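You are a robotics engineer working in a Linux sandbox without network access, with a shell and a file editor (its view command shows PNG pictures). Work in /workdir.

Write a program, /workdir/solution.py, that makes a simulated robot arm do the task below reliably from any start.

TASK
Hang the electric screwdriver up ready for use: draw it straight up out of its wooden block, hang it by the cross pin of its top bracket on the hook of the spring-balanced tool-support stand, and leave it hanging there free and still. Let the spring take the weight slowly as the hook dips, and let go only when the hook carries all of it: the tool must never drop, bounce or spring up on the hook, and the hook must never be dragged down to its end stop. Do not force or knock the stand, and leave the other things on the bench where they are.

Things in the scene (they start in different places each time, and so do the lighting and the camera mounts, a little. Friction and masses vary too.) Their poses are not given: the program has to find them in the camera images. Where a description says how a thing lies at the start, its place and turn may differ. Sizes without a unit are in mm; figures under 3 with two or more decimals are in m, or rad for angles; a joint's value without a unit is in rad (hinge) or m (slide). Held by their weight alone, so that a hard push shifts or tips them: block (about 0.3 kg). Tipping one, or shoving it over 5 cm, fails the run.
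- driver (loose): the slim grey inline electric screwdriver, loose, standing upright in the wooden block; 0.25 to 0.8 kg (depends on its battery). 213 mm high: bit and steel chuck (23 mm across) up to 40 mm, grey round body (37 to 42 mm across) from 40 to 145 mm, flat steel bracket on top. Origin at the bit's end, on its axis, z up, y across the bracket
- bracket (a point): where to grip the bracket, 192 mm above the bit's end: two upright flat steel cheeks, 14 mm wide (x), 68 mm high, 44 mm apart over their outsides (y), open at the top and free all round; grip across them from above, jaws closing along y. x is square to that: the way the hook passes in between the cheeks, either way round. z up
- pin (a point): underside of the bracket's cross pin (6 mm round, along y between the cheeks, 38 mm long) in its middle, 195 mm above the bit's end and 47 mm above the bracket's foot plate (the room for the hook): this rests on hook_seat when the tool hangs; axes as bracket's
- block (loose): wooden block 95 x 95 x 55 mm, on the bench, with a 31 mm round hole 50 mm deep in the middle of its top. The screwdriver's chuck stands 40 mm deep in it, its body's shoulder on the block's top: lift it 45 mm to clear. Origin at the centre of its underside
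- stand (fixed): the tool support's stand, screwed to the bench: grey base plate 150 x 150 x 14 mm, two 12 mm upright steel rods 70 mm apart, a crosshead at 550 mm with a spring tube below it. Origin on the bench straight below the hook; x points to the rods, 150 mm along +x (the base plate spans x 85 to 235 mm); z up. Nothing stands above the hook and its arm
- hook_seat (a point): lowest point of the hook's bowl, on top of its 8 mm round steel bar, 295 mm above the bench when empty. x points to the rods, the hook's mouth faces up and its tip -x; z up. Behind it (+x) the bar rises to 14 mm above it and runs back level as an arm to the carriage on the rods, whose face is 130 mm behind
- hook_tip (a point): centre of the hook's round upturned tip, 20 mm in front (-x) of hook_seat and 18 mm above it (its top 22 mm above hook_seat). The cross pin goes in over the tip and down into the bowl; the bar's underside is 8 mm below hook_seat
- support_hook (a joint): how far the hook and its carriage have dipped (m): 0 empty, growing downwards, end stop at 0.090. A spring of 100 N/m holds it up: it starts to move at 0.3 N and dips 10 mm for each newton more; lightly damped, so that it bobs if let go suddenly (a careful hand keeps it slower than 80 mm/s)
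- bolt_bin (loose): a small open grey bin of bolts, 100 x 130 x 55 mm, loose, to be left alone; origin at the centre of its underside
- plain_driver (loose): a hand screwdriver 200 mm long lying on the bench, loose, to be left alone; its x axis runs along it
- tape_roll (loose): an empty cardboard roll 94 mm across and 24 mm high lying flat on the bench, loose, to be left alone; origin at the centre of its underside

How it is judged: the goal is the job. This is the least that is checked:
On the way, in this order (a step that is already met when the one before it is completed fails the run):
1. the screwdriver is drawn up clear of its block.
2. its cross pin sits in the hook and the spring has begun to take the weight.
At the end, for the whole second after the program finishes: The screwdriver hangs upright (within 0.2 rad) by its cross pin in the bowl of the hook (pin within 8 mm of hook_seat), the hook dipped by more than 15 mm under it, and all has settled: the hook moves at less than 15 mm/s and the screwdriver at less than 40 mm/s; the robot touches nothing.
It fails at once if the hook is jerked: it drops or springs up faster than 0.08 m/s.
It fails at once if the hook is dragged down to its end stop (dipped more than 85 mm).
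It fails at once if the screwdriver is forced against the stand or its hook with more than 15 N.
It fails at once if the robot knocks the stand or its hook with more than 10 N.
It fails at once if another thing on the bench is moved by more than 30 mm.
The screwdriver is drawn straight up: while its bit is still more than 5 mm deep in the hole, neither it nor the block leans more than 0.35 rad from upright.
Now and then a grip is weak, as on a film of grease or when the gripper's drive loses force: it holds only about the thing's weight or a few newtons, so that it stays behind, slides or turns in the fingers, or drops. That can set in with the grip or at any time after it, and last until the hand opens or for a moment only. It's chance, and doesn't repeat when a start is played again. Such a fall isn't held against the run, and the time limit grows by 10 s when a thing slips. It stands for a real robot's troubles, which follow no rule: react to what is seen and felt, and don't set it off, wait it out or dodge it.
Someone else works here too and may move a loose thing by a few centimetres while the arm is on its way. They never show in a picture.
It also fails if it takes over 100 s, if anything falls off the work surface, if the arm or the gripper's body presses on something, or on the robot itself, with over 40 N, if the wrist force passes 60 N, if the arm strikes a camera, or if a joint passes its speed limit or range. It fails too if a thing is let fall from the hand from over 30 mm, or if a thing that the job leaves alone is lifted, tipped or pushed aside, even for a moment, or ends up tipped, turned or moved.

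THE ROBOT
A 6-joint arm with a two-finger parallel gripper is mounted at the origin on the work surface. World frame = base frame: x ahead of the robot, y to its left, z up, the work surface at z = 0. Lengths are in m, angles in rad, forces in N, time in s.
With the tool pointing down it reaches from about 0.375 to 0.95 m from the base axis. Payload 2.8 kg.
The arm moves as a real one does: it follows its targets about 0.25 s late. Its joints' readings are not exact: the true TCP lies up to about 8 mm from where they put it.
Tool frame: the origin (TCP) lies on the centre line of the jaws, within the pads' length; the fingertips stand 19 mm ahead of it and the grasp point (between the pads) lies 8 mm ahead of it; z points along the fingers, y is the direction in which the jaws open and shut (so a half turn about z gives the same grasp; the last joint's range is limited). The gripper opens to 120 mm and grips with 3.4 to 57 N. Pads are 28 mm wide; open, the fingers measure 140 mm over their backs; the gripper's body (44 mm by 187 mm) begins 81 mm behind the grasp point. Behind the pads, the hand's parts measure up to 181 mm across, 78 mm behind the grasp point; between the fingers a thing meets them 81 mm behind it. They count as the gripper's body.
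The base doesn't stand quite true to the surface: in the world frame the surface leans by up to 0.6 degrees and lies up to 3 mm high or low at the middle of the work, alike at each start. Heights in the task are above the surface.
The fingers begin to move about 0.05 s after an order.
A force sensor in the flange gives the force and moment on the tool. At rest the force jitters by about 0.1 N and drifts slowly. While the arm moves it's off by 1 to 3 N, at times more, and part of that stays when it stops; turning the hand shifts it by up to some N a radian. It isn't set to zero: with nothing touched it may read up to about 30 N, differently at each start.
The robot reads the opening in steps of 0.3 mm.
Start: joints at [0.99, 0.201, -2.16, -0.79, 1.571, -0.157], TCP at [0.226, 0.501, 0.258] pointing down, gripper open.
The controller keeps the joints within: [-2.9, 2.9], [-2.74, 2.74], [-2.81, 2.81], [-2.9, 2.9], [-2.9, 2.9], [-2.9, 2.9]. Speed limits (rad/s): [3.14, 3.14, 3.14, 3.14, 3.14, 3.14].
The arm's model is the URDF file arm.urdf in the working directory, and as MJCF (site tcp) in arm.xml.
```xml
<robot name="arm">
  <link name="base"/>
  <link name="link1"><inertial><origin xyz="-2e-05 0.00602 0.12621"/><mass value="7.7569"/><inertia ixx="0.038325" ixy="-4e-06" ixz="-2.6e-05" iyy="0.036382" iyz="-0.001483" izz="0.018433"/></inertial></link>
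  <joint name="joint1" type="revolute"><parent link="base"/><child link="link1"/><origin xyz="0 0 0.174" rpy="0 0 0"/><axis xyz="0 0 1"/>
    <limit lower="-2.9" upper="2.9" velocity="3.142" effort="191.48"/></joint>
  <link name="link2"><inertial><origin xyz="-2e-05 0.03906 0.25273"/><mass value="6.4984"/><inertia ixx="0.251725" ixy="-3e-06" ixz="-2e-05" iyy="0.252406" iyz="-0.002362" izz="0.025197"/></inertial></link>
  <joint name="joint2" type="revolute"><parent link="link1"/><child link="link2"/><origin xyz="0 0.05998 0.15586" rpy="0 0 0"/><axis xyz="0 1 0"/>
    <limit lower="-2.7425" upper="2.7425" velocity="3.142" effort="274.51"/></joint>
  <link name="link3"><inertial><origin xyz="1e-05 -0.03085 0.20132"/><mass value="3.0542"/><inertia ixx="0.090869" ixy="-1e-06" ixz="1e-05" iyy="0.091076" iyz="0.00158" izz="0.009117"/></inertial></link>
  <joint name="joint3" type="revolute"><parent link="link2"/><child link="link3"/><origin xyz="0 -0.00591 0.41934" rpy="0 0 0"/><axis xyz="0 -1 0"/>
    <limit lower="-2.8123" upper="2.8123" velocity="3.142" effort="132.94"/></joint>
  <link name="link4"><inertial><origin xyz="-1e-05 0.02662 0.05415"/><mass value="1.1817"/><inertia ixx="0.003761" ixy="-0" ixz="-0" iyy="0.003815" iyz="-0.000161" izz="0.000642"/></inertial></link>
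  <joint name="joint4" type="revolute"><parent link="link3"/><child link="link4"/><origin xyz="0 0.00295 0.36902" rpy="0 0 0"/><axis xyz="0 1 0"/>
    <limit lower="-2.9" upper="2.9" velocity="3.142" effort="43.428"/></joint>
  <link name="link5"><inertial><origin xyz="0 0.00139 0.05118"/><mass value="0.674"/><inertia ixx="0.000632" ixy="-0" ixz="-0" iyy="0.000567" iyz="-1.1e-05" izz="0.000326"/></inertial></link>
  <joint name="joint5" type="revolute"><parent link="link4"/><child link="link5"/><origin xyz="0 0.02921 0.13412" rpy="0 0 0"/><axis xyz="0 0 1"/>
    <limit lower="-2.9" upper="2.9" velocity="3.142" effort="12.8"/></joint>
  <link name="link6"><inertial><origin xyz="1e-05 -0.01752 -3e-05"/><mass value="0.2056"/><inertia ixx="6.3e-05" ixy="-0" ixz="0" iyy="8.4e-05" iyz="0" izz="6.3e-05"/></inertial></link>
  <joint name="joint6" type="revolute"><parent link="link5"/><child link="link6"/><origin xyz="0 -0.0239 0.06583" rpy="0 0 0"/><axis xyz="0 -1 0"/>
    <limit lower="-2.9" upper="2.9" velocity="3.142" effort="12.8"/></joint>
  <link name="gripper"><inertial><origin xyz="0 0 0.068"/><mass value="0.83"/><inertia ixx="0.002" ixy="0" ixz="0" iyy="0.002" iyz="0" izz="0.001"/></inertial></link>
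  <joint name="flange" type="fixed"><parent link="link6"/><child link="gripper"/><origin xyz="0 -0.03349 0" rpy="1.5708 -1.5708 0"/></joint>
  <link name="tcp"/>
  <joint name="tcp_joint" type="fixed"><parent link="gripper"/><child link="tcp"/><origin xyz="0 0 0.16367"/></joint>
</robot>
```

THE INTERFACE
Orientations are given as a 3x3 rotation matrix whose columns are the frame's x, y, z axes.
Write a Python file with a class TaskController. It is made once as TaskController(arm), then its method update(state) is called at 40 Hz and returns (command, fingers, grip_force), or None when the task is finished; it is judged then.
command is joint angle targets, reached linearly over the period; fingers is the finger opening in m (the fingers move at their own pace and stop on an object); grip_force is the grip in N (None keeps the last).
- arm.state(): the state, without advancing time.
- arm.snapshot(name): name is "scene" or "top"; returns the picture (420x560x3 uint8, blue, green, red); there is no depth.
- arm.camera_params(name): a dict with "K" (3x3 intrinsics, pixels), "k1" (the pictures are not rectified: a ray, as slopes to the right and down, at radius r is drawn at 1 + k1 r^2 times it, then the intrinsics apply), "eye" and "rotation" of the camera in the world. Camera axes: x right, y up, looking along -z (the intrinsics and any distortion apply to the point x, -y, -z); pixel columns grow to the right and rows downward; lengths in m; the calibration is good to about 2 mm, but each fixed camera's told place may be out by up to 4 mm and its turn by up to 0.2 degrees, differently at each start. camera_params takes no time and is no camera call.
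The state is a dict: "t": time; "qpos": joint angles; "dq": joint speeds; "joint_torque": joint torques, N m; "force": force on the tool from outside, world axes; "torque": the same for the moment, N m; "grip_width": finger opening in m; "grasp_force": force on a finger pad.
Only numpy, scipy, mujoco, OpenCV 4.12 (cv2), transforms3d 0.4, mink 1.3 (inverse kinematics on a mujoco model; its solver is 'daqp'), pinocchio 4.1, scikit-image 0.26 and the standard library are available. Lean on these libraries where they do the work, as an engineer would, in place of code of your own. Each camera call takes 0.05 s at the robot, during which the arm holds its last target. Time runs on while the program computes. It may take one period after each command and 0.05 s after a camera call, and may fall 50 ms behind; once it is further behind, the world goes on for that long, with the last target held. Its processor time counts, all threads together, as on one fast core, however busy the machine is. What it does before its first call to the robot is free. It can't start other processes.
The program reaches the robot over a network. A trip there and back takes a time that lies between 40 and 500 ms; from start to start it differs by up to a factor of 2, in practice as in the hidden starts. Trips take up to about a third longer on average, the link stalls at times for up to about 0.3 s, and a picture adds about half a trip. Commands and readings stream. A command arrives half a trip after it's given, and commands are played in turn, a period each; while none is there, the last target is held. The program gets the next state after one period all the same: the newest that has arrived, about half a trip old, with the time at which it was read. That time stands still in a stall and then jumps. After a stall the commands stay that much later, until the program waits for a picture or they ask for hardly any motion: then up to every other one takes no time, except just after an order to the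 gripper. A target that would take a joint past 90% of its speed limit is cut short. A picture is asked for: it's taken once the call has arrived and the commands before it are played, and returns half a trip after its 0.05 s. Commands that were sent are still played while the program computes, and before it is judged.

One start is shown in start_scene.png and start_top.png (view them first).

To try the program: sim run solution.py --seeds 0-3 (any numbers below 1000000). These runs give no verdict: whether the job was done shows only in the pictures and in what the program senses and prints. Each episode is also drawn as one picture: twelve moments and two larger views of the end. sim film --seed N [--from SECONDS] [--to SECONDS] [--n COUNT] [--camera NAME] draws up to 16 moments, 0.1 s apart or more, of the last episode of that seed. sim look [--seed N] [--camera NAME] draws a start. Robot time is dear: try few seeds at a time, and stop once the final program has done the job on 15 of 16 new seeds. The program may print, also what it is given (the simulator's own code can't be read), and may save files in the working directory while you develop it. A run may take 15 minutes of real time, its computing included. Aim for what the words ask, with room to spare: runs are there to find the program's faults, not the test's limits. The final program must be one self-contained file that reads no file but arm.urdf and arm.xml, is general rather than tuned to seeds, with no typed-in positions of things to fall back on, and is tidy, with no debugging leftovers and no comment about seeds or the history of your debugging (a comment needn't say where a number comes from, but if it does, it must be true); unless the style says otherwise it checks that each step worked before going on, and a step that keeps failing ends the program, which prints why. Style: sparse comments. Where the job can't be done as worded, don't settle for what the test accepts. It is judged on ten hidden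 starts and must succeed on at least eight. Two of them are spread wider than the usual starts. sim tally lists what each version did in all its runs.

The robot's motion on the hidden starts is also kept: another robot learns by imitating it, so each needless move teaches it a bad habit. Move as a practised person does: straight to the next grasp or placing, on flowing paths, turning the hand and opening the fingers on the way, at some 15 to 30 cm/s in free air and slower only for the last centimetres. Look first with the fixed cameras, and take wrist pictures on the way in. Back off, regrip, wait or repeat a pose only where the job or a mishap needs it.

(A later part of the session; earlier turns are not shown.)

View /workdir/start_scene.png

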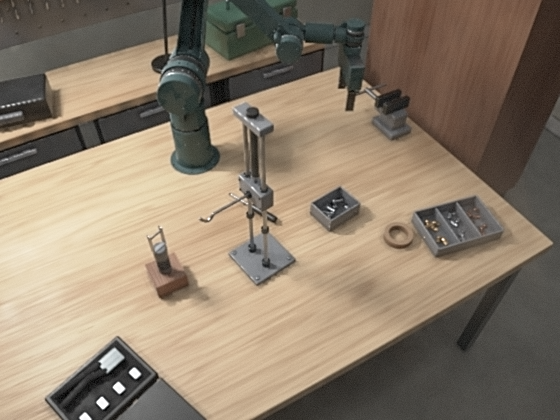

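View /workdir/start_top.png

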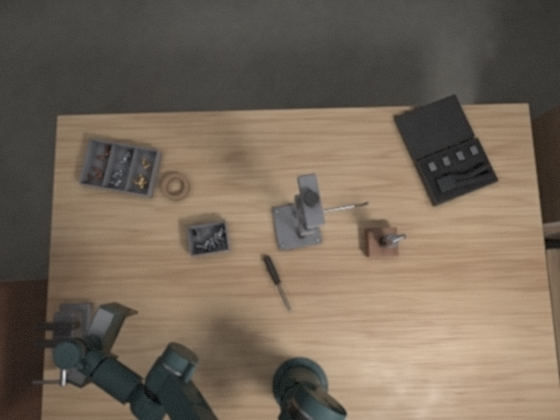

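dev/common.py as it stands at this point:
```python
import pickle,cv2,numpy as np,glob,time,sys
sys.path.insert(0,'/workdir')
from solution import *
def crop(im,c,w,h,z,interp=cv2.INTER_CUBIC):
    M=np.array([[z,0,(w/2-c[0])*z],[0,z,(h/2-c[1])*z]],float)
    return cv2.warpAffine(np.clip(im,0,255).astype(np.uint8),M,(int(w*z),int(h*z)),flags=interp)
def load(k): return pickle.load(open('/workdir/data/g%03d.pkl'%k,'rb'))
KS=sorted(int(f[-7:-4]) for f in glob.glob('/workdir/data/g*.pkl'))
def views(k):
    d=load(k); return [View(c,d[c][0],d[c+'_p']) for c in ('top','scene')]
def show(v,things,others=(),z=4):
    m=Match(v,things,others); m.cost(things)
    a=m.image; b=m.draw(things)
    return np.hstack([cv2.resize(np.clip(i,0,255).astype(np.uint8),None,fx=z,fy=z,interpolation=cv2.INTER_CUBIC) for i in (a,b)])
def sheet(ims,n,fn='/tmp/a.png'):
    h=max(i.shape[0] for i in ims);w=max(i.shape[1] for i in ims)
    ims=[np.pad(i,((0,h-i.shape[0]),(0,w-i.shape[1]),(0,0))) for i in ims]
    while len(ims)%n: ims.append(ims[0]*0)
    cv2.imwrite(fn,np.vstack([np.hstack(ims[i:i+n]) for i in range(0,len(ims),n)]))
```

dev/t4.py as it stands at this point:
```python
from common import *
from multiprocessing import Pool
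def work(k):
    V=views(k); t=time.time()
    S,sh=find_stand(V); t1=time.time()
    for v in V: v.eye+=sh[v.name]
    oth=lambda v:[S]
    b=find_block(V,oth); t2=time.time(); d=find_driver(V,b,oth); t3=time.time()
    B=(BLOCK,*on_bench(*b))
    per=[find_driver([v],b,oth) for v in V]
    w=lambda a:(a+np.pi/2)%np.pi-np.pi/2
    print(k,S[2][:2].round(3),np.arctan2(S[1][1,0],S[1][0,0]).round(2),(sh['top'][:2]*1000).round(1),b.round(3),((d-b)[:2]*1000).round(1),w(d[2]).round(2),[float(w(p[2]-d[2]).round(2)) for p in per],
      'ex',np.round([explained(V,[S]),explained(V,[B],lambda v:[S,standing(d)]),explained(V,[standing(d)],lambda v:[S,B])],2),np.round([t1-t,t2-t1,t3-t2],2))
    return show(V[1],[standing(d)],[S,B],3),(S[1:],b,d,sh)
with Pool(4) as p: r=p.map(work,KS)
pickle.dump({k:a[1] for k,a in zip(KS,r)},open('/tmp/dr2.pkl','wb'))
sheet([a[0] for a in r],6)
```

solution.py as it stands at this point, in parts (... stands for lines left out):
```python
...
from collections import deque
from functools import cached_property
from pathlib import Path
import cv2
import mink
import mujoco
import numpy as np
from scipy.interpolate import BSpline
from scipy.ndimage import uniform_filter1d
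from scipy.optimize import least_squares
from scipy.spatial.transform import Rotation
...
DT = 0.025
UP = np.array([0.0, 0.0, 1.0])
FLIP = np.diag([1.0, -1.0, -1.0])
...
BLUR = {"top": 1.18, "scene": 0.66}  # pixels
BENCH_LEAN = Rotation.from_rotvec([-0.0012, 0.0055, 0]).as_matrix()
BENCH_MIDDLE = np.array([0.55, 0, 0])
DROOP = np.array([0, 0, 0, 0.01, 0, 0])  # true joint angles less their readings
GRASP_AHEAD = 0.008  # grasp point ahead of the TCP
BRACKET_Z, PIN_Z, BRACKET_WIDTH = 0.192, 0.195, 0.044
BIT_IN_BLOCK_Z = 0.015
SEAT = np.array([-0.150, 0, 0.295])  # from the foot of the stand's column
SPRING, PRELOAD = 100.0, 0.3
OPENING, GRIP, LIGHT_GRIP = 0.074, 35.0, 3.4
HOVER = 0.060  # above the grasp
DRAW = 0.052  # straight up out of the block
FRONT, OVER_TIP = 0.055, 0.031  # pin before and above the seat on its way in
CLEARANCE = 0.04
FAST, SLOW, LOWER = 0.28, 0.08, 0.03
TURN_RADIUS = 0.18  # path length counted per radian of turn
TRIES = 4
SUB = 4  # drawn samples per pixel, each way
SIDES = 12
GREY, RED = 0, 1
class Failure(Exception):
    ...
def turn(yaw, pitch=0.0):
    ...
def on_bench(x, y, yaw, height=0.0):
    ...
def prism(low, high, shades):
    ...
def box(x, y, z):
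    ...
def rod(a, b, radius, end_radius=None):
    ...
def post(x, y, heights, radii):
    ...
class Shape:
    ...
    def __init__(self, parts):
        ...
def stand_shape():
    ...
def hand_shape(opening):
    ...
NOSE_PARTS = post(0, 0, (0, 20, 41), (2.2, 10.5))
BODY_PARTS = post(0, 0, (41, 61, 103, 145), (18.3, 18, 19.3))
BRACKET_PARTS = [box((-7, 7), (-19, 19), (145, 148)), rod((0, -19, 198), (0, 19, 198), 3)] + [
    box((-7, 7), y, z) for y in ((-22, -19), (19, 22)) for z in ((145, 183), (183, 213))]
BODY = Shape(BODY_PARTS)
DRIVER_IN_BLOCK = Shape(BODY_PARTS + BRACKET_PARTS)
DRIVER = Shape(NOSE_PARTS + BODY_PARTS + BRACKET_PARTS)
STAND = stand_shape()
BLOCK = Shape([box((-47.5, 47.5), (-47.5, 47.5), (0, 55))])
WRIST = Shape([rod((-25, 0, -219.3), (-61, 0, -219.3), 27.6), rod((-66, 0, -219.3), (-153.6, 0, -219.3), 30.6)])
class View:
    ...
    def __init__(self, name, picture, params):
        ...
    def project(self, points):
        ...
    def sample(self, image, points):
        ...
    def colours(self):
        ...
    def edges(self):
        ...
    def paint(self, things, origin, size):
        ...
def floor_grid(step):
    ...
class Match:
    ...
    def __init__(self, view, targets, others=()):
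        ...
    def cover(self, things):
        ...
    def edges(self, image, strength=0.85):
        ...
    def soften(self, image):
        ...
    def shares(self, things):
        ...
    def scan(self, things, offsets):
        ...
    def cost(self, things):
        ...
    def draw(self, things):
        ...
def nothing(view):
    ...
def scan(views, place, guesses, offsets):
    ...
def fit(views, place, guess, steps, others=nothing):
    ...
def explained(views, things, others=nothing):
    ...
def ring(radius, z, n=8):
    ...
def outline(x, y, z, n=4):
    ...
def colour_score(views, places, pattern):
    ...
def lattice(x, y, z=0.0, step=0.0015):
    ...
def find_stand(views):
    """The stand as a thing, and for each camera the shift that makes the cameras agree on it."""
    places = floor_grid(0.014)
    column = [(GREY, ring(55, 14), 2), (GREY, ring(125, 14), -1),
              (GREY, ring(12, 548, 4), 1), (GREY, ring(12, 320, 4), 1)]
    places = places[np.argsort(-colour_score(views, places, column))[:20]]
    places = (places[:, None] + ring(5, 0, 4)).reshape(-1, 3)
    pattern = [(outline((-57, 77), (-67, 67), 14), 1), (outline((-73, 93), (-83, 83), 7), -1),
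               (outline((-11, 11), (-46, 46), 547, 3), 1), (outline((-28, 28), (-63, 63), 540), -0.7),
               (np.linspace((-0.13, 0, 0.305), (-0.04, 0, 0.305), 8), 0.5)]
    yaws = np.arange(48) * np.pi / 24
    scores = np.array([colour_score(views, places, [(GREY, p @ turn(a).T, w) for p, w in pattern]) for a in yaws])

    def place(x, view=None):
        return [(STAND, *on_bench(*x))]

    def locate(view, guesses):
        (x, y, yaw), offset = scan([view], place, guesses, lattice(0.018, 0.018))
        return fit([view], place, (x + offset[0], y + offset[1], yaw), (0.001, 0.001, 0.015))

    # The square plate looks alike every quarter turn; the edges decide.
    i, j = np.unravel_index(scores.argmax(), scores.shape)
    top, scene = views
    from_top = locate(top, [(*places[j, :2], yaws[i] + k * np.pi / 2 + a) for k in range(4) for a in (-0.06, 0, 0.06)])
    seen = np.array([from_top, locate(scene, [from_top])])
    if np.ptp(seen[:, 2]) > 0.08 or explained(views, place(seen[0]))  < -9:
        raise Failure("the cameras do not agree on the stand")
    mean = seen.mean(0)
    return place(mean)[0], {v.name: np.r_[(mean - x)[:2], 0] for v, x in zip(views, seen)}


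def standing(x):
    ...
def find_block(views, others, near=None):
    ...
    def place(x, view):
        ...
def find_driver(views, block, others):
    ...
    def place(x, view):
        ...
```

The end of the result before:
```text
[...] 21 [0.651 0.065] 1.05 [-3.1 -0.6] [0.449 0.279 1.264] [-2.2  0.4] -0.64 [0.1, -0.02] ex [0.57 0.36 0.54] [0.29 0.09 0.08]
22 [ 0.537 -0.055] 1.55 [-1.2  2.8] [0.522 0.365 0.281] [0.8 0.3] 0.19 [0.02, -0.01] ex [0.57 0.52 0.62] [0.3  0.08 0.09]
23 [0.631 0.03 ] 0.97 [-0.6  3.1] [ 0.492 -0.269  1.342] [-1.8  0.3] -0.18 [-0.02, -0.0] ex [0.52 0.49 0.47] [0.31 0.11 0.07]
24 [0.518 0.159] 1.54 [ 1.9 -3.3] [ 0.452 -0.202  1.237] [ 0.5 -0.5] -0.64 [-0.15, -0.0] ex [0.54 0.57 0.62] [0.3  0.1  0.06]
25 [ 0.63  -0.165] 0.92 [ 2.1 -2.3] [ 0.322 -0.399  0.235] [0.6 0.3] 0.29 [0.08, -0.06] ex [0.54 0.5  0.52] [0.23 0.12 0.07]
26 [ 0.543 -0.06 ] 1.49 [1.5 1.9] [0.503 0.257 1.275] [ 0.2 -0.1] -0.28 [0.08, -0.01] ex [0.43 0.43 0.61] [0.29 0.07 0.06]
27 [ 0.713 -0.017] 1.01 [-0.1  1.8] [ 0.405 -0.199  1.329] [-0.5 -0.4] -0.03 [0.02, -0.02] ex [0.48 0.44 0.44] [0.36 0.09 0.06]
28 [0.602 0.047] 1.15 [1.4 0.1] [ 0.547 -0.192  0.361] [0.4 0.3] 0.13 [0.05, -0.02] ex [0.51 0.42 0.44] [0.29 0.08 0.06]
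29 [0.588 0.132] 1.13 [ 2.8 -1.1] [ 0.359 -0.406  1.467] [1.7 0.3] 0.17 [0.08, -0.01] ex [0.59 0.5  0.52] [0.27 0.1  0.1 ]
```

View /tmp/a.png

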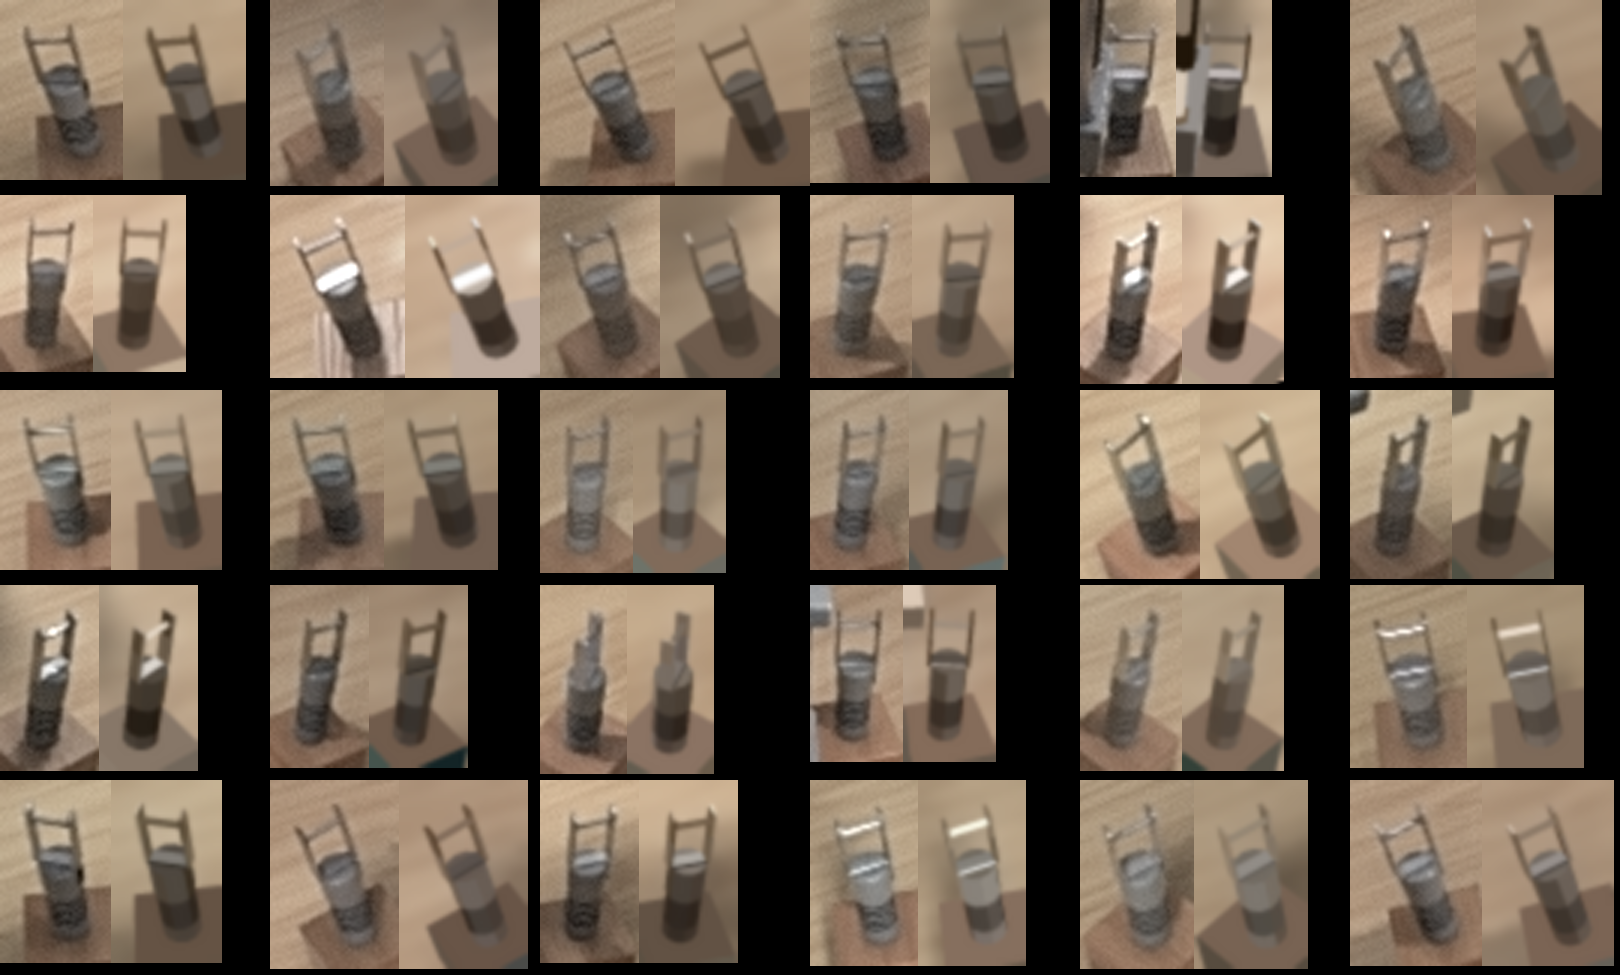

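```bash
cd /workdir; sed -i 's/ or explained(views, place(seen\[0\]))  < -9:/:/' solution.py; cat >> solution.py <<'E'


# ---------------------------------------------------------------- paths
# A pose is (x, y, z, yaw, pitch): the grasp point, and the hand's turn from pointing straight down.

def stand_balls(stand):
    """Rows (x, y, z, radius) of balls that fill the stand."""
    _, R, p = stand
    balls = [(0, y, z, 10) for y in (-35, 35) for z in range(40, 530, 45)]
    balls += [(0, y, z, 28) for y in (-35, 0, 35) for z in (295, 318, 538)]
    balls += [(x, 0, 305, 5) for x in range(-30, -140, -20)] + [(-150, 0, 291, 4), (-170, 0, 313, 4)]
    balls = np.array(balls) / 1000
    return np.c_[balls[:, :3] @ R.T + p, balls[:, 3]]


def driver_balls(foot):
    return np.array([(*(foot + z * UP), 0.025) for z in (0.12, 0.155, 0.19)])


def gaps(poses, balls, carrying):
    """For each pose, the least distance from the balls to the hand, the wrist and what it carries."""
    def to_box(local, half, centre_z):
        d = np.abs(local - [0, 0, centre_z]) - half
        return np.linalg.norm(np.maximum(d, 0), axis=2) + np.minimum(d.max(2), 0)

    def to_segment(a, b, radius):
        along, d = (b - a)[:, None], balls[:, :3] - a[:, None]
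        t = np.clip((d * along).sum(2) / (along**2).sum(2), 0, 1)
        return np.linalg.norm(d - t[..., None] * along, axis=2) - radius

    p, R = poses[:, :3], Rotation.from_euler("ZY", poses[:, 3:]).as_matrix()
    local = (balls[:, :3] - p[:, None]) @ R
    wrist = p + 0.228 * R[:, :, 2]
    heading = np.arctan2(wrist[:, 1], wrist[:, 0]) - np.arcsin(0.086 / np.hypot(*wrist.T[:2]).clip(0.1))
    out = np.c_[np.cos(heading), np.sin(heading), 0 * heading]
    joint4 = wrist - 0.2 * out
    distances = [to_box(local, (0.022, 0.094, 0.045), 0.123), to_box(local, (0.014, 0.05, 0.045), 0.034),
                 to_box(local, (0.03, 0.03, 0.05), 0.218), to_segment(wrist, joint4, 0.035),
                 to_segment(joint4, joint4 + 0.1 * np.cross(out, UP), 0.055)]
    if carrying:
        distances.append(to_segment(p - 0.06 * UP, p - 0.18 * UP, 0.023))
    return (np.min(distances, 0) - balls[:, 3]).min(1)


def spline_weights(points, samples):
    knots = np.r_[0, 0, 0, np.linspace(0, 1, points - 2), 1, 1, 1]
    return BSpline.design_matrix(np.linspace(0, 1, samples), knots, 3).toarray()


def curve(*points):
    return spline_weights(len(points), 150) @ np.array(points)


def moved(pose, by):
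    return pose + np.r_[by, 0, 0]


def route(leave, arrive, balls, carrying):
    """A short, smooth path between two lists of control poses that keeps clear of the balls."""
    a, b = leave[-1], arrive[0]
    scale = np.array([1, 1, 1, TURN_RADIUS, TURN_RADIUS])
    weights = spline_weights(len(leave) + 3 + len(arrive), 36)
    straight = np.linspace(a, b, 5)[1:-1]
    # Things are passed on the robot's side.
    inner = straight.copy()
    bearing = np.linspace(np.arctan2(a[1], a[0]), np.arctan2(b[1], b[0]), 5)[1:-1]
    inner[:, :2] = 0.36 * np.c_[np.cos(bearing), np.sin(bearing)]
    inner[:, 2] = max(a[2], b[2])

    def controls(x):
        return np.vstack([*leave, np.c_[x.reshape(3, 4), straight[:, 4]], *arrive])

    def residuals(x):
        points = controls(x)
        poses = weights @ points
        tight = np.maximum(CLEARANCE - gaps(poses, balls, carrying), 0)
        cramped = np.maximum(0.34 - np.hypot(*poses.T[:2]), 0)
        low = np.maximum(min(a[2], b[2]) - poses[:, 2], 0)
        return np.r_[np.diff(points * scale, axis=0).ravel(), 0.7 * np.diff(points * scale, 2, axis=0).ravel(),
                     8 * tight, 6 * cramped, 6 * low]

    start = min((g[:, :4].ravel() for g in (straight, inner)), key=lambda x: (residuals(x) ** 2).sum())
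    best = least_squares(residuals, start, x_scale=np.tile(0.05 / scale[:4], 3), ftol=0.01, max_nfev=12)
    path = curve(*controls(best.x))
    if gaps(path, balls, carrying).min() < 0.004:
        raise Failure("no path keeps clear of the stand")
    return path


def timed(path, speed, acceleration=0.55):
    """Poses a period apart along the path, from rest to rest, within the given speeds."""
    steps = np.diff(path * [1, 1, 1, TURN_RADIUS, TURN_RADIUS], axis=0)
    ds = np.linalg.norm(steps, axis=1) + 1e-9
    bend = np.linalg.norm(np.diff(steps / ds[:, None], axis=0), axis=1) / (ds[1:] + ds[:-1]) * 2
    limit = np.minimum(speed, np.r_[0, np.sqrt(acceleration / (bend + 1e-6)).clip(0.03), 0])
    s = np.r_[0, np.cumsum(ds)]
    v = np.sqrt((limit**2 + 2 * acceleration * np.abs(s[:, None] - s)).min(1))
    t = np.r_[0, np.cumsum(2 * ds / (v[1:] + v[:-1]))]
    s_at = uniform_filter1d(np.interp(np.arange(-3 * DT, t[-1] + 5 * DT, DT), t, s), 9, mode="nearest")
    return np.array([np.interp(s_at, s, column) for column in path.T]).T


def nearest_half_turn(yaw, to):
    return yaw + np.pi * np.round((to - yaw) / np.pi)


def heading(R):
    return np.arctan2(R[1, 0], R[0, 0])


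class Kinematics:
    """Between joint readings and the pose of the tool frame."""

    def __init__(self):
        folder = next(f for f in (Path.cwd(), Path(__file__).parent) if (f / "arm.xml").exists())
        model = mujoco.MjModel.from_xml_path(str(folder / "arm.xml"))
        self.target, self.sensed = mink.Configuration(model), mink.Configuration(model)
        self.task = mink.FrameTask("tcp", "site", position_cost=1.0, orientation_cost=0.3)
        self.limits = [mink.ConfigurationLimit(model, min_distance_from_limits=0.05)]

    def start(self, readings):
        self.target.update(readings + DROOP)

    def forward(self, readings):
        """Tool rotation, TCP, and the direction of the wrist link."""
        self.sensed.update(readings + DROOP)
        data = self.sensed.data
        return data.site("tcp").xmat.reshape(3, 3).copy(), data.site("tcp").xpos.copy(), data.body("link5").xmat[2::3].copy()

    def inverse(self, R, tcp):
        self.task.set_target(mink.SE3.from_rotation_and_translation(mink.SO3.from_matrix(R), tcp))
        for _ in range(2):
            velocity = mink.solve_ik(self.target, [self.task], DT, "daqp", damping=1e-6, limits=self.limits)
            self.target.integrate_inplace(velocity, DT)
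        return self.target.q - DROOP


# ---------------------------------------------------------------- the job

class Lost(Failure):
    """The driver is not, or no longer, in the fingers."""


class Blocked(Failure):
    """A move met something, or the pin did not meet the hook."""


class TaskController:
    def __init__(self, arm):
        self.arm, self.kinematics = arm, Kinematics()
        self.state = arm.state()
        self.history = deque([self.state], 400)
        self.kinematics.start(self.state["qpos"])
        self.offset = np.zeros(3)  # where the cameras see the hand, less where the joints put it
        self.camera_shift = {name: np.zeros(3) for name in BLUR}
        R, tcp, _ = self.kinematics.forward(self.state["qpos"])
        self.pose = np.r_[tcp + GRASP_AHEAD * R[:, 2], heading(R), 0.0]
        self.opening, self.grip = self.state["grip_width"], GRIP
        self.steps = self.job()

    def update(self, state):
        self.state = state
        if state["t"] > self.history[-1]["t"]:
            self.history.append(state)
        try:
            next(self.steps)
        except StopIteration:
            return None
        except Failure as failure:
            print(f"Stopping: {failure}.")
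            return None
        R = turn(*self.pose[3:]) @ FLIP
        return self.kinematics.inverse(R, self.pose[:3] - GRASP_AHEAD * R[:, 2] - self.offset), self.opening, self.grip

    def job(self):
        self.survey()
        for attempt in range(1, TRIES + 1):
            try:
                yield from self.pick()
                yield from self.carry()
                yield from self.hook_on()
                break
            except Lost as lost:
                if attempt == TRIES:
                    raise
                print(f"Trying again: {lost}.")
                self.opening, self.grip = OPENING, GRIP
                yield from self.wait(0.6)
                self.find_again()
        yield from self.let_go()
        yield from self.check_hanging()

    # ---- sensing

    def look(self, names=("top", "scene")):
        views = []
        for name in names:
            view = View(name, self.arm.snapshot(name), self.arm.camera_params(name))
            view.eye += self.camera_shift[name]
            view.state = self.arm.state()
            view.arm = self.kinematics.forward(view.state["qpos"])
            view.hand = hand_shape(view.state["grip_width"])
            views.append(view)
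        return views

    def hand_things(self, offset, view):
        R, tcp, link = view.arm
        across = np.cross(R[:, 2], link)
        across /= np.linalg.norm(across)
        link_R = np.c_[link, across, np.cross(link, across)]
        return [(view.hand, R, tcp + offset), (WRIST, link_R, tcp + offset - 0.2193 * (R[:, 2] - link_R[:, 2]))]

    def hand_and_stand(self, view):
        return [self.stand, *self.hand_things(self.offset, view)]

    def find_hand(self, views, reach):
        guess, shift = scan(views, self.hand_things, [self.offset], lattice(reach, reach, reach))
        offset = fit(views, self.hand_things, guess + shift, np.full(3, 0.001), lambda v: [self.stand])
        self.pose = moved(self.pose, offset - self.offset)
        self.offset = offset

    def survey(self):
        views = self.look()
        self.stand, self.camera_shift = find_stand(views)
        for v in views:
            v.eye += self.camera_shift[v.name]
        self.balls = stand_balls(self.stand)
        self.seat = self.stand[2] + self.stand[1] @ SEAT
        self.block = find_block(views, lambda v: [self.stand])
        self.driver = find_driver(views, self.block, lambda v: [self.stand])
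        if not self.in_block(views):
            raise Failure("the screwdriver cannot be seen in its block")

    def in_block(self, views):
        def around(view):
            return [(BLOCK, *on_bench(*self.block)), *self.hand_and_stand(view)]

        return explained(views, [standing(self.driver)], around) > 0.15

    def refresh_driver(self, views):
        """Follows the block if it has been moved, and refines the driver's pose."""
        options = [(self.block, self.driver)]
        block = find_block(views, self.hand_and_stand, near=self.block[:2])
        if np.linalg.norm(block[:2] - self.block[:2]) > 0.004:
            options.append((block, find_driver(views, block, self.hand_and_stand)))
            things = [[(BLOCK, *on_bench(*b)), standing(d)] for b, d in options]
            matches = [Match(v, things[0] + things[1], self.hand_and_stand(v)) for v in views]
            costs = [sum(m.cost(t) for m in matches) for t in things]
            self.block, self.driver = options[np.argmin(costs)]

    def find_again(self):
        views = self.look()
        self.refresh_driver(views)
        self.driver = find_driver(views, self.block, self.hand_and_stand)
        if not self.in_block(views):
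            raise Failure("the screwdriver fell and is not in its block")

    def held_driver(self, x, view):
        """The driver in the fingers: its pin x[0] ahead of and x[1] above the grasp point, pitched by x[2]."""
        R, tcp, _ = view.arm
        yaw = heading(R)
        pin = tcp + self.offset + GRASP_AHEAD * R[:, 2] + turn(yaw) @ [x[0], 0, x[1]]
        return [(DRIVER, turn(yaw, x[2]), pin - PIN_Z * turn(yaw, x[2])[:, 2])]

    def find_held(self, view):
        yaw = heading(view.arm[0])
        offsets = lattice(0.009, 0, 0.021) - 0.015 * UP
        guesses = [(0, PIN_Z - BRACKET_Z, a) for a in np.linspace(-0.24, 0.24, 9)]
        guess, shift = scan([view], self.held_driver, guesses, offsets @ turn(yaw).T)
        shift = shift @ turn(yaw)
        return fit([view], self.held_driver, np.add(guess, (shift[0], shift[2], 0)), (0.001, 0.001, 0.01), self.hand_and_stand)

    def force(self, samples):
        return np.mean([s["force"] for s in list(self.history)[-samples:]], 0)

    def grasp_point(self, state):
        R, tcp, _ = self.kinematics.forward(state["qpos"])
        return tcp + GRASP_AHEAD * R[:, 2] + self.offset

    def check_held(self):
        if self.state["grip_width"] < BRACKET_WIDTH - 0.008:
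            raise Lost("the screwdriver slipped out of the fingers")

    def guard(self, limit):
        rest = self.force(6)

        def check():
            if np.linalg.norm(self.force(3) - rest) > limit:
                raise Blocked("the hand met something")
        return check

    # ---- moving

    def wait(self, seconds):
        for _ in range(round(seconds / DT)):
            yield

    def follow(self, path, speed, *checks):
        for self.pose in timed(path, speed):
            yield
            for check in checks:
                check()

    def straight(self, goal, speed, *checks):
        yield from self.follow(np.linspace(self.pose, goal, 60), speed, *checks)

    def grasp_pose(self):
        """At the bracket, tilted about the jaws' axis only as far as it takes to clear the stand."""
        _, R, foot = standing(self.driver)
        yaw = nearest_half_turn(self.driver[2], self.pose[3])
        poses = [np.r_[foot + BRACKET_Z * R[:, 2], yaw, pitch] for pitch in (0, 0.2, -0.2, 0.35, -0.35, 0.5, -0.5, 0.65, -0.65)]
        room = [gaps(np.linspace(p, moved(p, HOVER * UP), 7), self.balls, False).min() for p in poses]
        return poses[np.argmax(np.minimum(room, 0.015))]

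    def pick(self):
        self.opening = OPENING
        above = moved(self.grasp_pose(), HOVER * UP)
        balls = np.vstack([self.balls, driver_balls(standing(self.driver)[2])])
        yield from self.follow(route([self.pose], [moved(above, 0.03 * UP), above], balls, False), FAST)
        views = self.look()
        self.find_hand(views, 0.015)
        self.refresh_driver(views)

        grasp = self.grasp_pose()
        path = curve(self.pose, moved(grasp, HOVER * UP), moved(grasp, 0.035 * UP), moved(grasp, 0.02 * UP), grasp)
        yield from self.follow(path, np.interp(path[:, 2] - grasp[2], (0.03, 0.05), (SLOW, 0.15)))
        for self.opening in np.linspace(OPENING, BRACKET_WIDTH, 14):
            yield
        self.unloaded = self.force(60)[2]
        self.opening = 0.0
        for _ in range(60):
            yield
            if self.state["grasp_force"] > 0.3 * GRIP:
                break
        if abs(self.state["grip_width"] - BRACKET_WIDTH) > 0.004:
            raise Lost("the fingers did not close on the bracket")

    def front_pose(self):
        """Before the hook, by the shorter turn unless the hand would lean towards the stand."""
        yaw = nearest_half_turn(heading(self.stand[1]), self.pose[3])
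        if self.pose[4] * np.cos(yaw - heading(self.stand[1])) > 0.1:
            yaw -= np.pi * np.sign(yaw - np.arctan2(self.seat[1], self.seat[0]))
        return np.r_[self.seat + self.stand[1] @ [-FRONT, 0, OVER_TIP + BRACKET_Z - PIN_Z], yaw, self.pose[4]]

    def carry(self):
        clear, front = moved(self.pose, DRAW * UP), self.front_pose()
        onward = route([clear, moved(clear, 0.03 * UP)], [moved(front, -0.025 * self.stand[1][:, 0]), front], self.balls, True)
        path = np.vstack([np.linspace(self.pose, clear, 30)[:-1], onward])
        yield from self.follow(path, np.interp(np.arange(len(path)), (0, 6, 30, 45), (0.02, SLOW, 0.14, FAST)), self.check_held)
        self.weight = self.unloaded - self.force(40)[2]

    def hook_on(self):
        for attempt in range(1, TRIES + 1):
            views = self.look()
            self.state = views[-1].state
            self.check_held()
            self.find_hand(views, 0.003)
            held = self.find_held(views[-1])
            self.note('held', held, self.offset, self.weight)
            front = self.front_pose()
            seated = moved(front, self.seat - front[:3] - turn(front[3]) @ [held[0], 0, held[1]])
            try:
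                yield from self.thread(seated)
                yield from self.lower(seated)
                return
            except Blocked as blocked:
                self.grip = GRIP
                over = moved(self.pose, max(seated[2] + OVER_TIP - self.pose[2], 0) * UP)
                yield from self.straight(over, LOWER, self.check_held)
                yield from self.straight(np.r_[front[:2], over[2], front[3:]], SLOW, self.check_held)
                if attempt == TRIES:
                    raise
                print(f"Trying again: {blocked}.")

    def thread(self, seated):
        """Takes the pin in over the hook's tip and down into the bowl."""
        way = [(-0.042, OVER_TIP), (-0.025, OVER_TIP), (-0.012, OVER_TIP), (0, OVER_TIP - 0.002), (0, 0.015), (0, 0), (0, -0.04)]
        path = curve(self.pose, *[moved(seated, self.stand[1] @ [x, 0, z]) for x, z in way])
        check = self.guard(5.0)
        for self.pose in timed(path, np.interp(path[:, 2] - seated[2], (0.008, 0.025), (LOWER, 0.06))):
            yield
            self.check_held()
            check()
            if self.pose[2] < seated[2]:
                return

    def lower(self, seated):
        """Goes down with the hook to where the wrist feels none of the weight."""
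        balance = deque([seated[2] - (self.weight - PRELOAD) / SPRING] * 6, 40)
        lowest = seated[2] - 0.081
        for _ in range(round(10 / DT)):
            z = self.grasp_point(self.state)[2]
            if z < seated[2] - 0.002:
                balance.append(z - (self.unloaded - self.state["force"][2]) / SPRING)
            load = self.unloaded - self.force(12)[2]
            if z < seated[2] - 0.02 and self.weight - load < 0.5:
                raise Blocked("the pin did not meet the hook")
            to_go = self.pose[2] - max(np.mean(balance), lowest)
            if len(balance) > 25 and abs(to_go) < 0.0006 and abs(z - self.pose[2]) < 0.002:
                self.note('lowered', self.pose[2] - seated[2], load)
                return
            self.pose = moved(self.pose, -DT * np.clip(to_go / 0.25, -0.01, LOWER) * self.stand[1][:, 2])
            yield
            self.check_held()
        raise Blocked("the hook did not take the weight")

    def let_go(self):
        width = self.state["grip_width"]
        for w in (-0.9, -0.6, -0.4, -0.3, -0.25, -0.2, -0.15, -0.1, -0.05, 0, 0.05, 0.1, 0.15, 0.2, 0.3):
            self.opening = width + w / 1000
            yield from self.wait(0.5)
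        self.hung = self.pose.copy()
        self.opening = OPENING
        yield from self.wait(0.2)
        yield from self.straight(moved(self.pose, 0.075 * UP), 0.15)

    def check_hanging(self):
        yield from self.wait(0.3)
        self.look()

    def note(self, *a):
        print(round(self.state["t"], 2), *[np.round(x, 4) if not isinstance(x, str) else x for x in a])
E
cat > dev/logged.py <<'E'
import sys,pickle,os,hashlib
sys.path.insert(0,'/workdir')
import numpy as np, solution as S
class TaskController(S.TaskController):
    def __init__(s,arm):
        s.log=[]; s.pics=[]; super().__init__(arm)
        s.key=hashlib.md5(np.round(arm.camera_params('scene')['eye'],5).tobytes()).hexdigest()[:5]; print('key',s.key)
    def tag(s):
        g=s.steps; n=[]
        while g is not None and g.gi_frame: n.append(g.gi_code.co_name); g=g.gi_yieldfrom
        return '.'.join(x[:6] for x in n[1:3])
    def look(s,*a,**k):
        V=super().look(*a,**k)
        s.pics.append(dict(t=V[0].state['t'],V=[(v.name,v.picture.astype(np.uint8),dict(K=v.K,k1=v.k1,eye=v.eye,rotation=v.R),v.state) for v in V],offset=s.offset.copy(),
           block=getattr(s,'block',None),driver=getattr(s,'driver',None)))
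        return V
    def save(s):
        info={k:v for k,v in s.__dict__.items() if isinstance(v,(float,np.ndarray))}
        if hasattr(s,'stand'): info['stand']=s.stand[1:]
        pickle.dump((s.log,s.pics,info),open('/workdir/data/r_%s.pkl'%s.key,'wb'))
    def update(s,st):
        try: r=super().update(st)
        except Exception: s.save(); raise
        if r is None: s.save(); return r
        s.log.append((st,r[0].copy(),r[1],r[2],s.tag(),s.pose.copy(),s.offset.copy()))
        if len(s.log)%40==0 and getattr(S,'DEV_SAVE',True): s.save()
        return r
E
cat > dev/t7.py <<'E'
from common import *
import solution as S
dr=pickle.load(open('/tmp/dr2.pkl','rb'))
class A:
    def state(s): return load(0)['state']
ims=[]
for k,(st,b,d,sh) in dr.items():
    c=TaskController(A()); c.stand=(STAND,*st); c.balls=stand_balls(c.stand); c.seat=st[1]+st[0]@SEAT; c.driver=d
    t=time.time(); g=c.grasp_pose(); above=moved(g,HOVER*UP)
    p1=route([c.pose],[moved(above,.03*UP),above],np.vstack([c.balls,driver_balls(standing(d)[2])]),False); t1=time.time()
    c.pose=g; clear=moved(g,DRAW*UP); f=c.front_pose()
    p2=route([clear,moved(clear,.03*UP)],[moved(f,-.025*st[0][:,0]),f],c.balls,True); t2=time.time()
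    T1,T2=timed(p1,FAST),timed(p2,FAST); Q=[]
    for p in np.vstack([T1,np.linspace(above,g,20),np.linspace(g,clear,20),T2]):
        R=turn(*p[3:])@FLIP; Q.append(c.kinematics.inverse(R,p[:3]))
    Q=np.array(Q)
    print(k,g.round(2),f[3].round(2),'gap',gaps(p1,c.balls,False).min().round(3),gaps(p2,c.balls,True).min().round(3),'T',len(T1)/40,len(T2)/40,'cpu',round(t1-t,2),round(t2-t1,2),'q3',Q[:,2].min().round(2),'q6',Q[:,5].min().round(1),Q[:,5].max().round(1),'dq',(np.abs(np.diff(Q,axis=0)).max()*40).round(1),'z',p1[:,2].max().round(2),p2[:,2].max().round(2))
    im=np.full((230,380,3),255,np.uint8); u=lambda p:(int(200-p[1]*330),int(270-p[0]*330))
    for bl in c.balls: cv2.circle(im,u(bl),max(1,int(bl[3]*330)),(90,90,90),-1)
    for T,col in ((T1,(255,120,0)),(T2,(0,0,255))):
        for p in T[::8]:
            y=turn(p[3])[:,1]*.093; cv2.line(im,u(p[:3]+y),u(p[:3]-y),tuple(x//2+127 for x in col)); cv2.circle(im,u(p),2,col,-1)
    cv2.putText(im,str(k),(5,15),0,.5,0); ims.append(im)
sheet(ims,5)
E
cd dev; export OPENBLAS_NUM_THREADS=1; python3 t7.py
```

View /tmp/a.png

```text
0 [ 0.35 -0.31  0.21 -0.38  0.  ] -1.73 gap 0.169 0.017 T 3.875 2.2 cpu 0.05 0.04 q3 -2.61 q6 -0.6 1.4 dq 1.5 z 0.3 0.33
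1 [ 0.49 -0.25  0.21  0.44  0.  ] 1.42 gap 0.042 0.017 T 3.65 1.75 cpu 0.03 0.04 q3 -2.55 q6 -1.8 -0.2 dq 1.1 z 0.29 0.33
2 [ 0.35 -0.41  0.21  0.04  0.  ] -1.47 gap 0.212 0.017 T 4.125 2.725 cpu 0.05 0.04 q3 -2.62 q6 -1.1 1.2 dq 1.2 z 0.3 0.33
3 [ 0.37 -0.25  0.21 -0.38  0.  ] -1.15 gap 0.039 0.017 T 3.675 2.025 cpu 0.08 0.04 q3 -2.58 q6 -0.4 1.0 dq 1.2 z 0.3 0.33
4 [0.51 0.18 0.21 2.62 0.  ] 4.07 gap 0.082 0.017 T 2.6 2.4 cpu 0.03 0.05 q3 -2.27 q6 -2.9 -0.2 dq 1.3 z 0.29 0.33
5 [ 0.47 -0.33  0.21  0.65  0.  ] 1.43 gap 0.034 0.017 T 3.875 1.75 cpu 0.04 0.04 q3 -2.61 q6 -1.9 -0.2 dq 0.8 z 0.3 0.33
6 [0.4  0.31 0.21 2.56 0.  ] 1.73 gap 0.17 0.017 T 2.15 3.25 cpu 0.03 0.09 q3 -2.42 q6 -2.6 -0.2 dq 1.5 z 0.29 0.38
7 [ 0.43 -0.39  0.21  0.07  0.  ] 1.54 gap 0.224 0.017 T 4.125 2.65 cpu 0.03 0.03 q3 -2.62 q6 -1.7 -0.2 dq 0.8 z 0.3 0.33
8 [ 0.41 -0.25  0.21 -0.04  0.  ] -1.56 gap 0.134 0.017 T 3.625 2.15 cpu 0.04 0.04 q3 -2.61 q6 -0.7 1.3 dq 1.5 z 0.3 0.33
9 [ 0.52  0.29  0.21 -0.36  0.  ] -1.82 gap 0.042 0.017 T 2.45 3.15 cpu 0.03 0.07 q3 -2.52 q6 -0.2 1.3 dq 1.2 z 0.29 0.32
10 [0.57 0.25 0.21 0.17 0.  ] -1.31 gap 0.084 0.017 T 2.475 3.2 cpu 0.03 0.09 q3 -2.26 q6 -0.2 1.0 dq 0.9 z 0.29 0.32
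11 [ 0.52  0.25  0.21 -0.21  0.  ] -1.7 gap 0.098 0.017 T 2.45 3.325 cpu 0.03 0.07 q3 -2.46 q6 -0.2 1.1 dq 1.1 z 0.29 0.33
12 [ 0.41 -0.23  0.21 -0.34  0.  ] 0.95 gap 0.128 0.017 T 3.625 1.925 cpu 0.03 0.03 q3 -2.6 q6 -1.3 -0.1 dq 1.1 z 0.3 0.33
13 [ 0.49 -0.24  0.21 -0.32  0.  ] -1.72 gap 0.075 0.017 T 3.725 1.9 cpu 0.03 0.04 q3 -2.54 q6 -0.4 1.3 dq 1.5 z 0.29 0.33
14 [ 0.38  0.21  0.21 -0.1   0.  ] -1.12 gap 0.164 0.017 T 2.275 2.725 cpu 0.03 0.07 q3 -2.52 q6 -0.2 1.0 dq 0.7 z 0.3 0.33
15 [ 0.4   0.36  0.21 -0.23  0.  ] 0.96 gap 0.305 0.017 T 2.05 3.0 cpu 0.02 0.03 q3 -2.32 q6 -1.4 0.8 dq 1.1 z 0.29 0.33
16 [ 0.47 -0.28  0.21  0.36  0.  ] 1.73 gap 0.164 0.017 T 3.75 2.2 cpu 0.03 0.03 q3 -2.58 q6 -2.0 -0.2 dq 0.8 z 0.3 0.33
17 [0.52 0.33 0.21 0.22 0.  ] 1.57 gap 0.157 0.017 T 2.2 3.025 cpu 0.03 0.07 q3 -2.19 q6 -1.9 0.2 dq 1.1 z 0.29 0.34
18 [0.52 0.27 0.21 0.2  0.  ] 1.48 gap 0.181 0.017 T 2.325 3.125 cpu 0.03 0.08 q3 -2.22 q6 -2.0 0.1 dq 1.0 z 0.29 0.33
19 [ 0.41  0.37  0.21 -0.11  0.  ] 1.45 gap 0.126 0.017 T 2.025 3.2 cpu 0.03 0.08 q3 -2.46 q6 -1.9 0.7 dq 1.3 z 0.29 0.33
20 [0.55 0.17 0.21 0.62 0.  ] 1.73 gap 0.087 0.017 T 2.5 3.075 cpu 0.02 0.06 q3 -2.33 q6 -2.2 -0.2 dq 1.0 z 0.29 0.33
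21 [0.45 0.28 0.21 2.51 0.  ] 1.05 gap 0.201 0.017 T 2.25 2.75 cpu 0.03 0.06 q3 -2.3 q6 -2.1 -0.2 dq 1.4 z 0.29 0.33
22 [0.52 0.37 0.21 0.19 0.  ] 1.55 gap 0.185 0.017 T 2.175 3.675 cpu 0.03 0.11 q3 -2.43 q6 -2.1 0.3 dq 1.1 z 0.29 0.33
23 [ 0.49 -0.27  0.21 -0.18  0.  ] 0.97 gap 0.061 0.017 T 3.8 1.8 cpu 0.03 0.03 q3 -2.55 q6 -1.4 -0.2 dq 1.3 z 0.3 0.33
24 [ 0.45 -0.2   0.21  2.5   0.  ] 1.54 gap 0.04 0.017 T 3.55 1.775 cpu 0.04 0.04 q3 -2.56 q6 -2.8 -0.2 dq 1.6 z 0.3 0.33
25 [ 0.32 -0.4   0.21  0.29  0.  ] 0.92 gap 0.136 0.017 T 4.075 1.725 cpu 0.05 0.03 q3 -2.61 q6 -1.7 -0.2 dq 0.8 z 0.3 0.33
26 [ 0.5   0.26  0.21 -0.28  0.  ] -1.65 gap 0.148 0.017 T 2.425 3.45 cpu 0.02 0.09 q3 -2.35 q6 -0.2 1.0 dq 0.9 z 0.29 0.38
27 [ 0.41 -0.2   0.21 -0.03  0.  ] 1.01 gap 0.193 0.017 T 3.475 1.875 cpu 0.03 0.03 q3 -2.6 q6 -1.5 -0.1 dq 1.0 z 0.3 0.33
28 [ 0.55 -0.19  0.21  0.13  0.65] -1.99 gap 0.033 0.016 T 3.925 2.3 cpu 0.07 0.05 q3 -2.45 q6 -0.7 1.3 dq 1.4 z 0.31 0.33
29 [ 0.36 -0.41  0.21  0.17  0.  ] 1.13 gap 0.112 0.017 T 4.1 2.325 cpu 0.05 0.03 q3 -2.62 q6 -1.4 -0.2 dq 0.8 z 0.3 0.33
```

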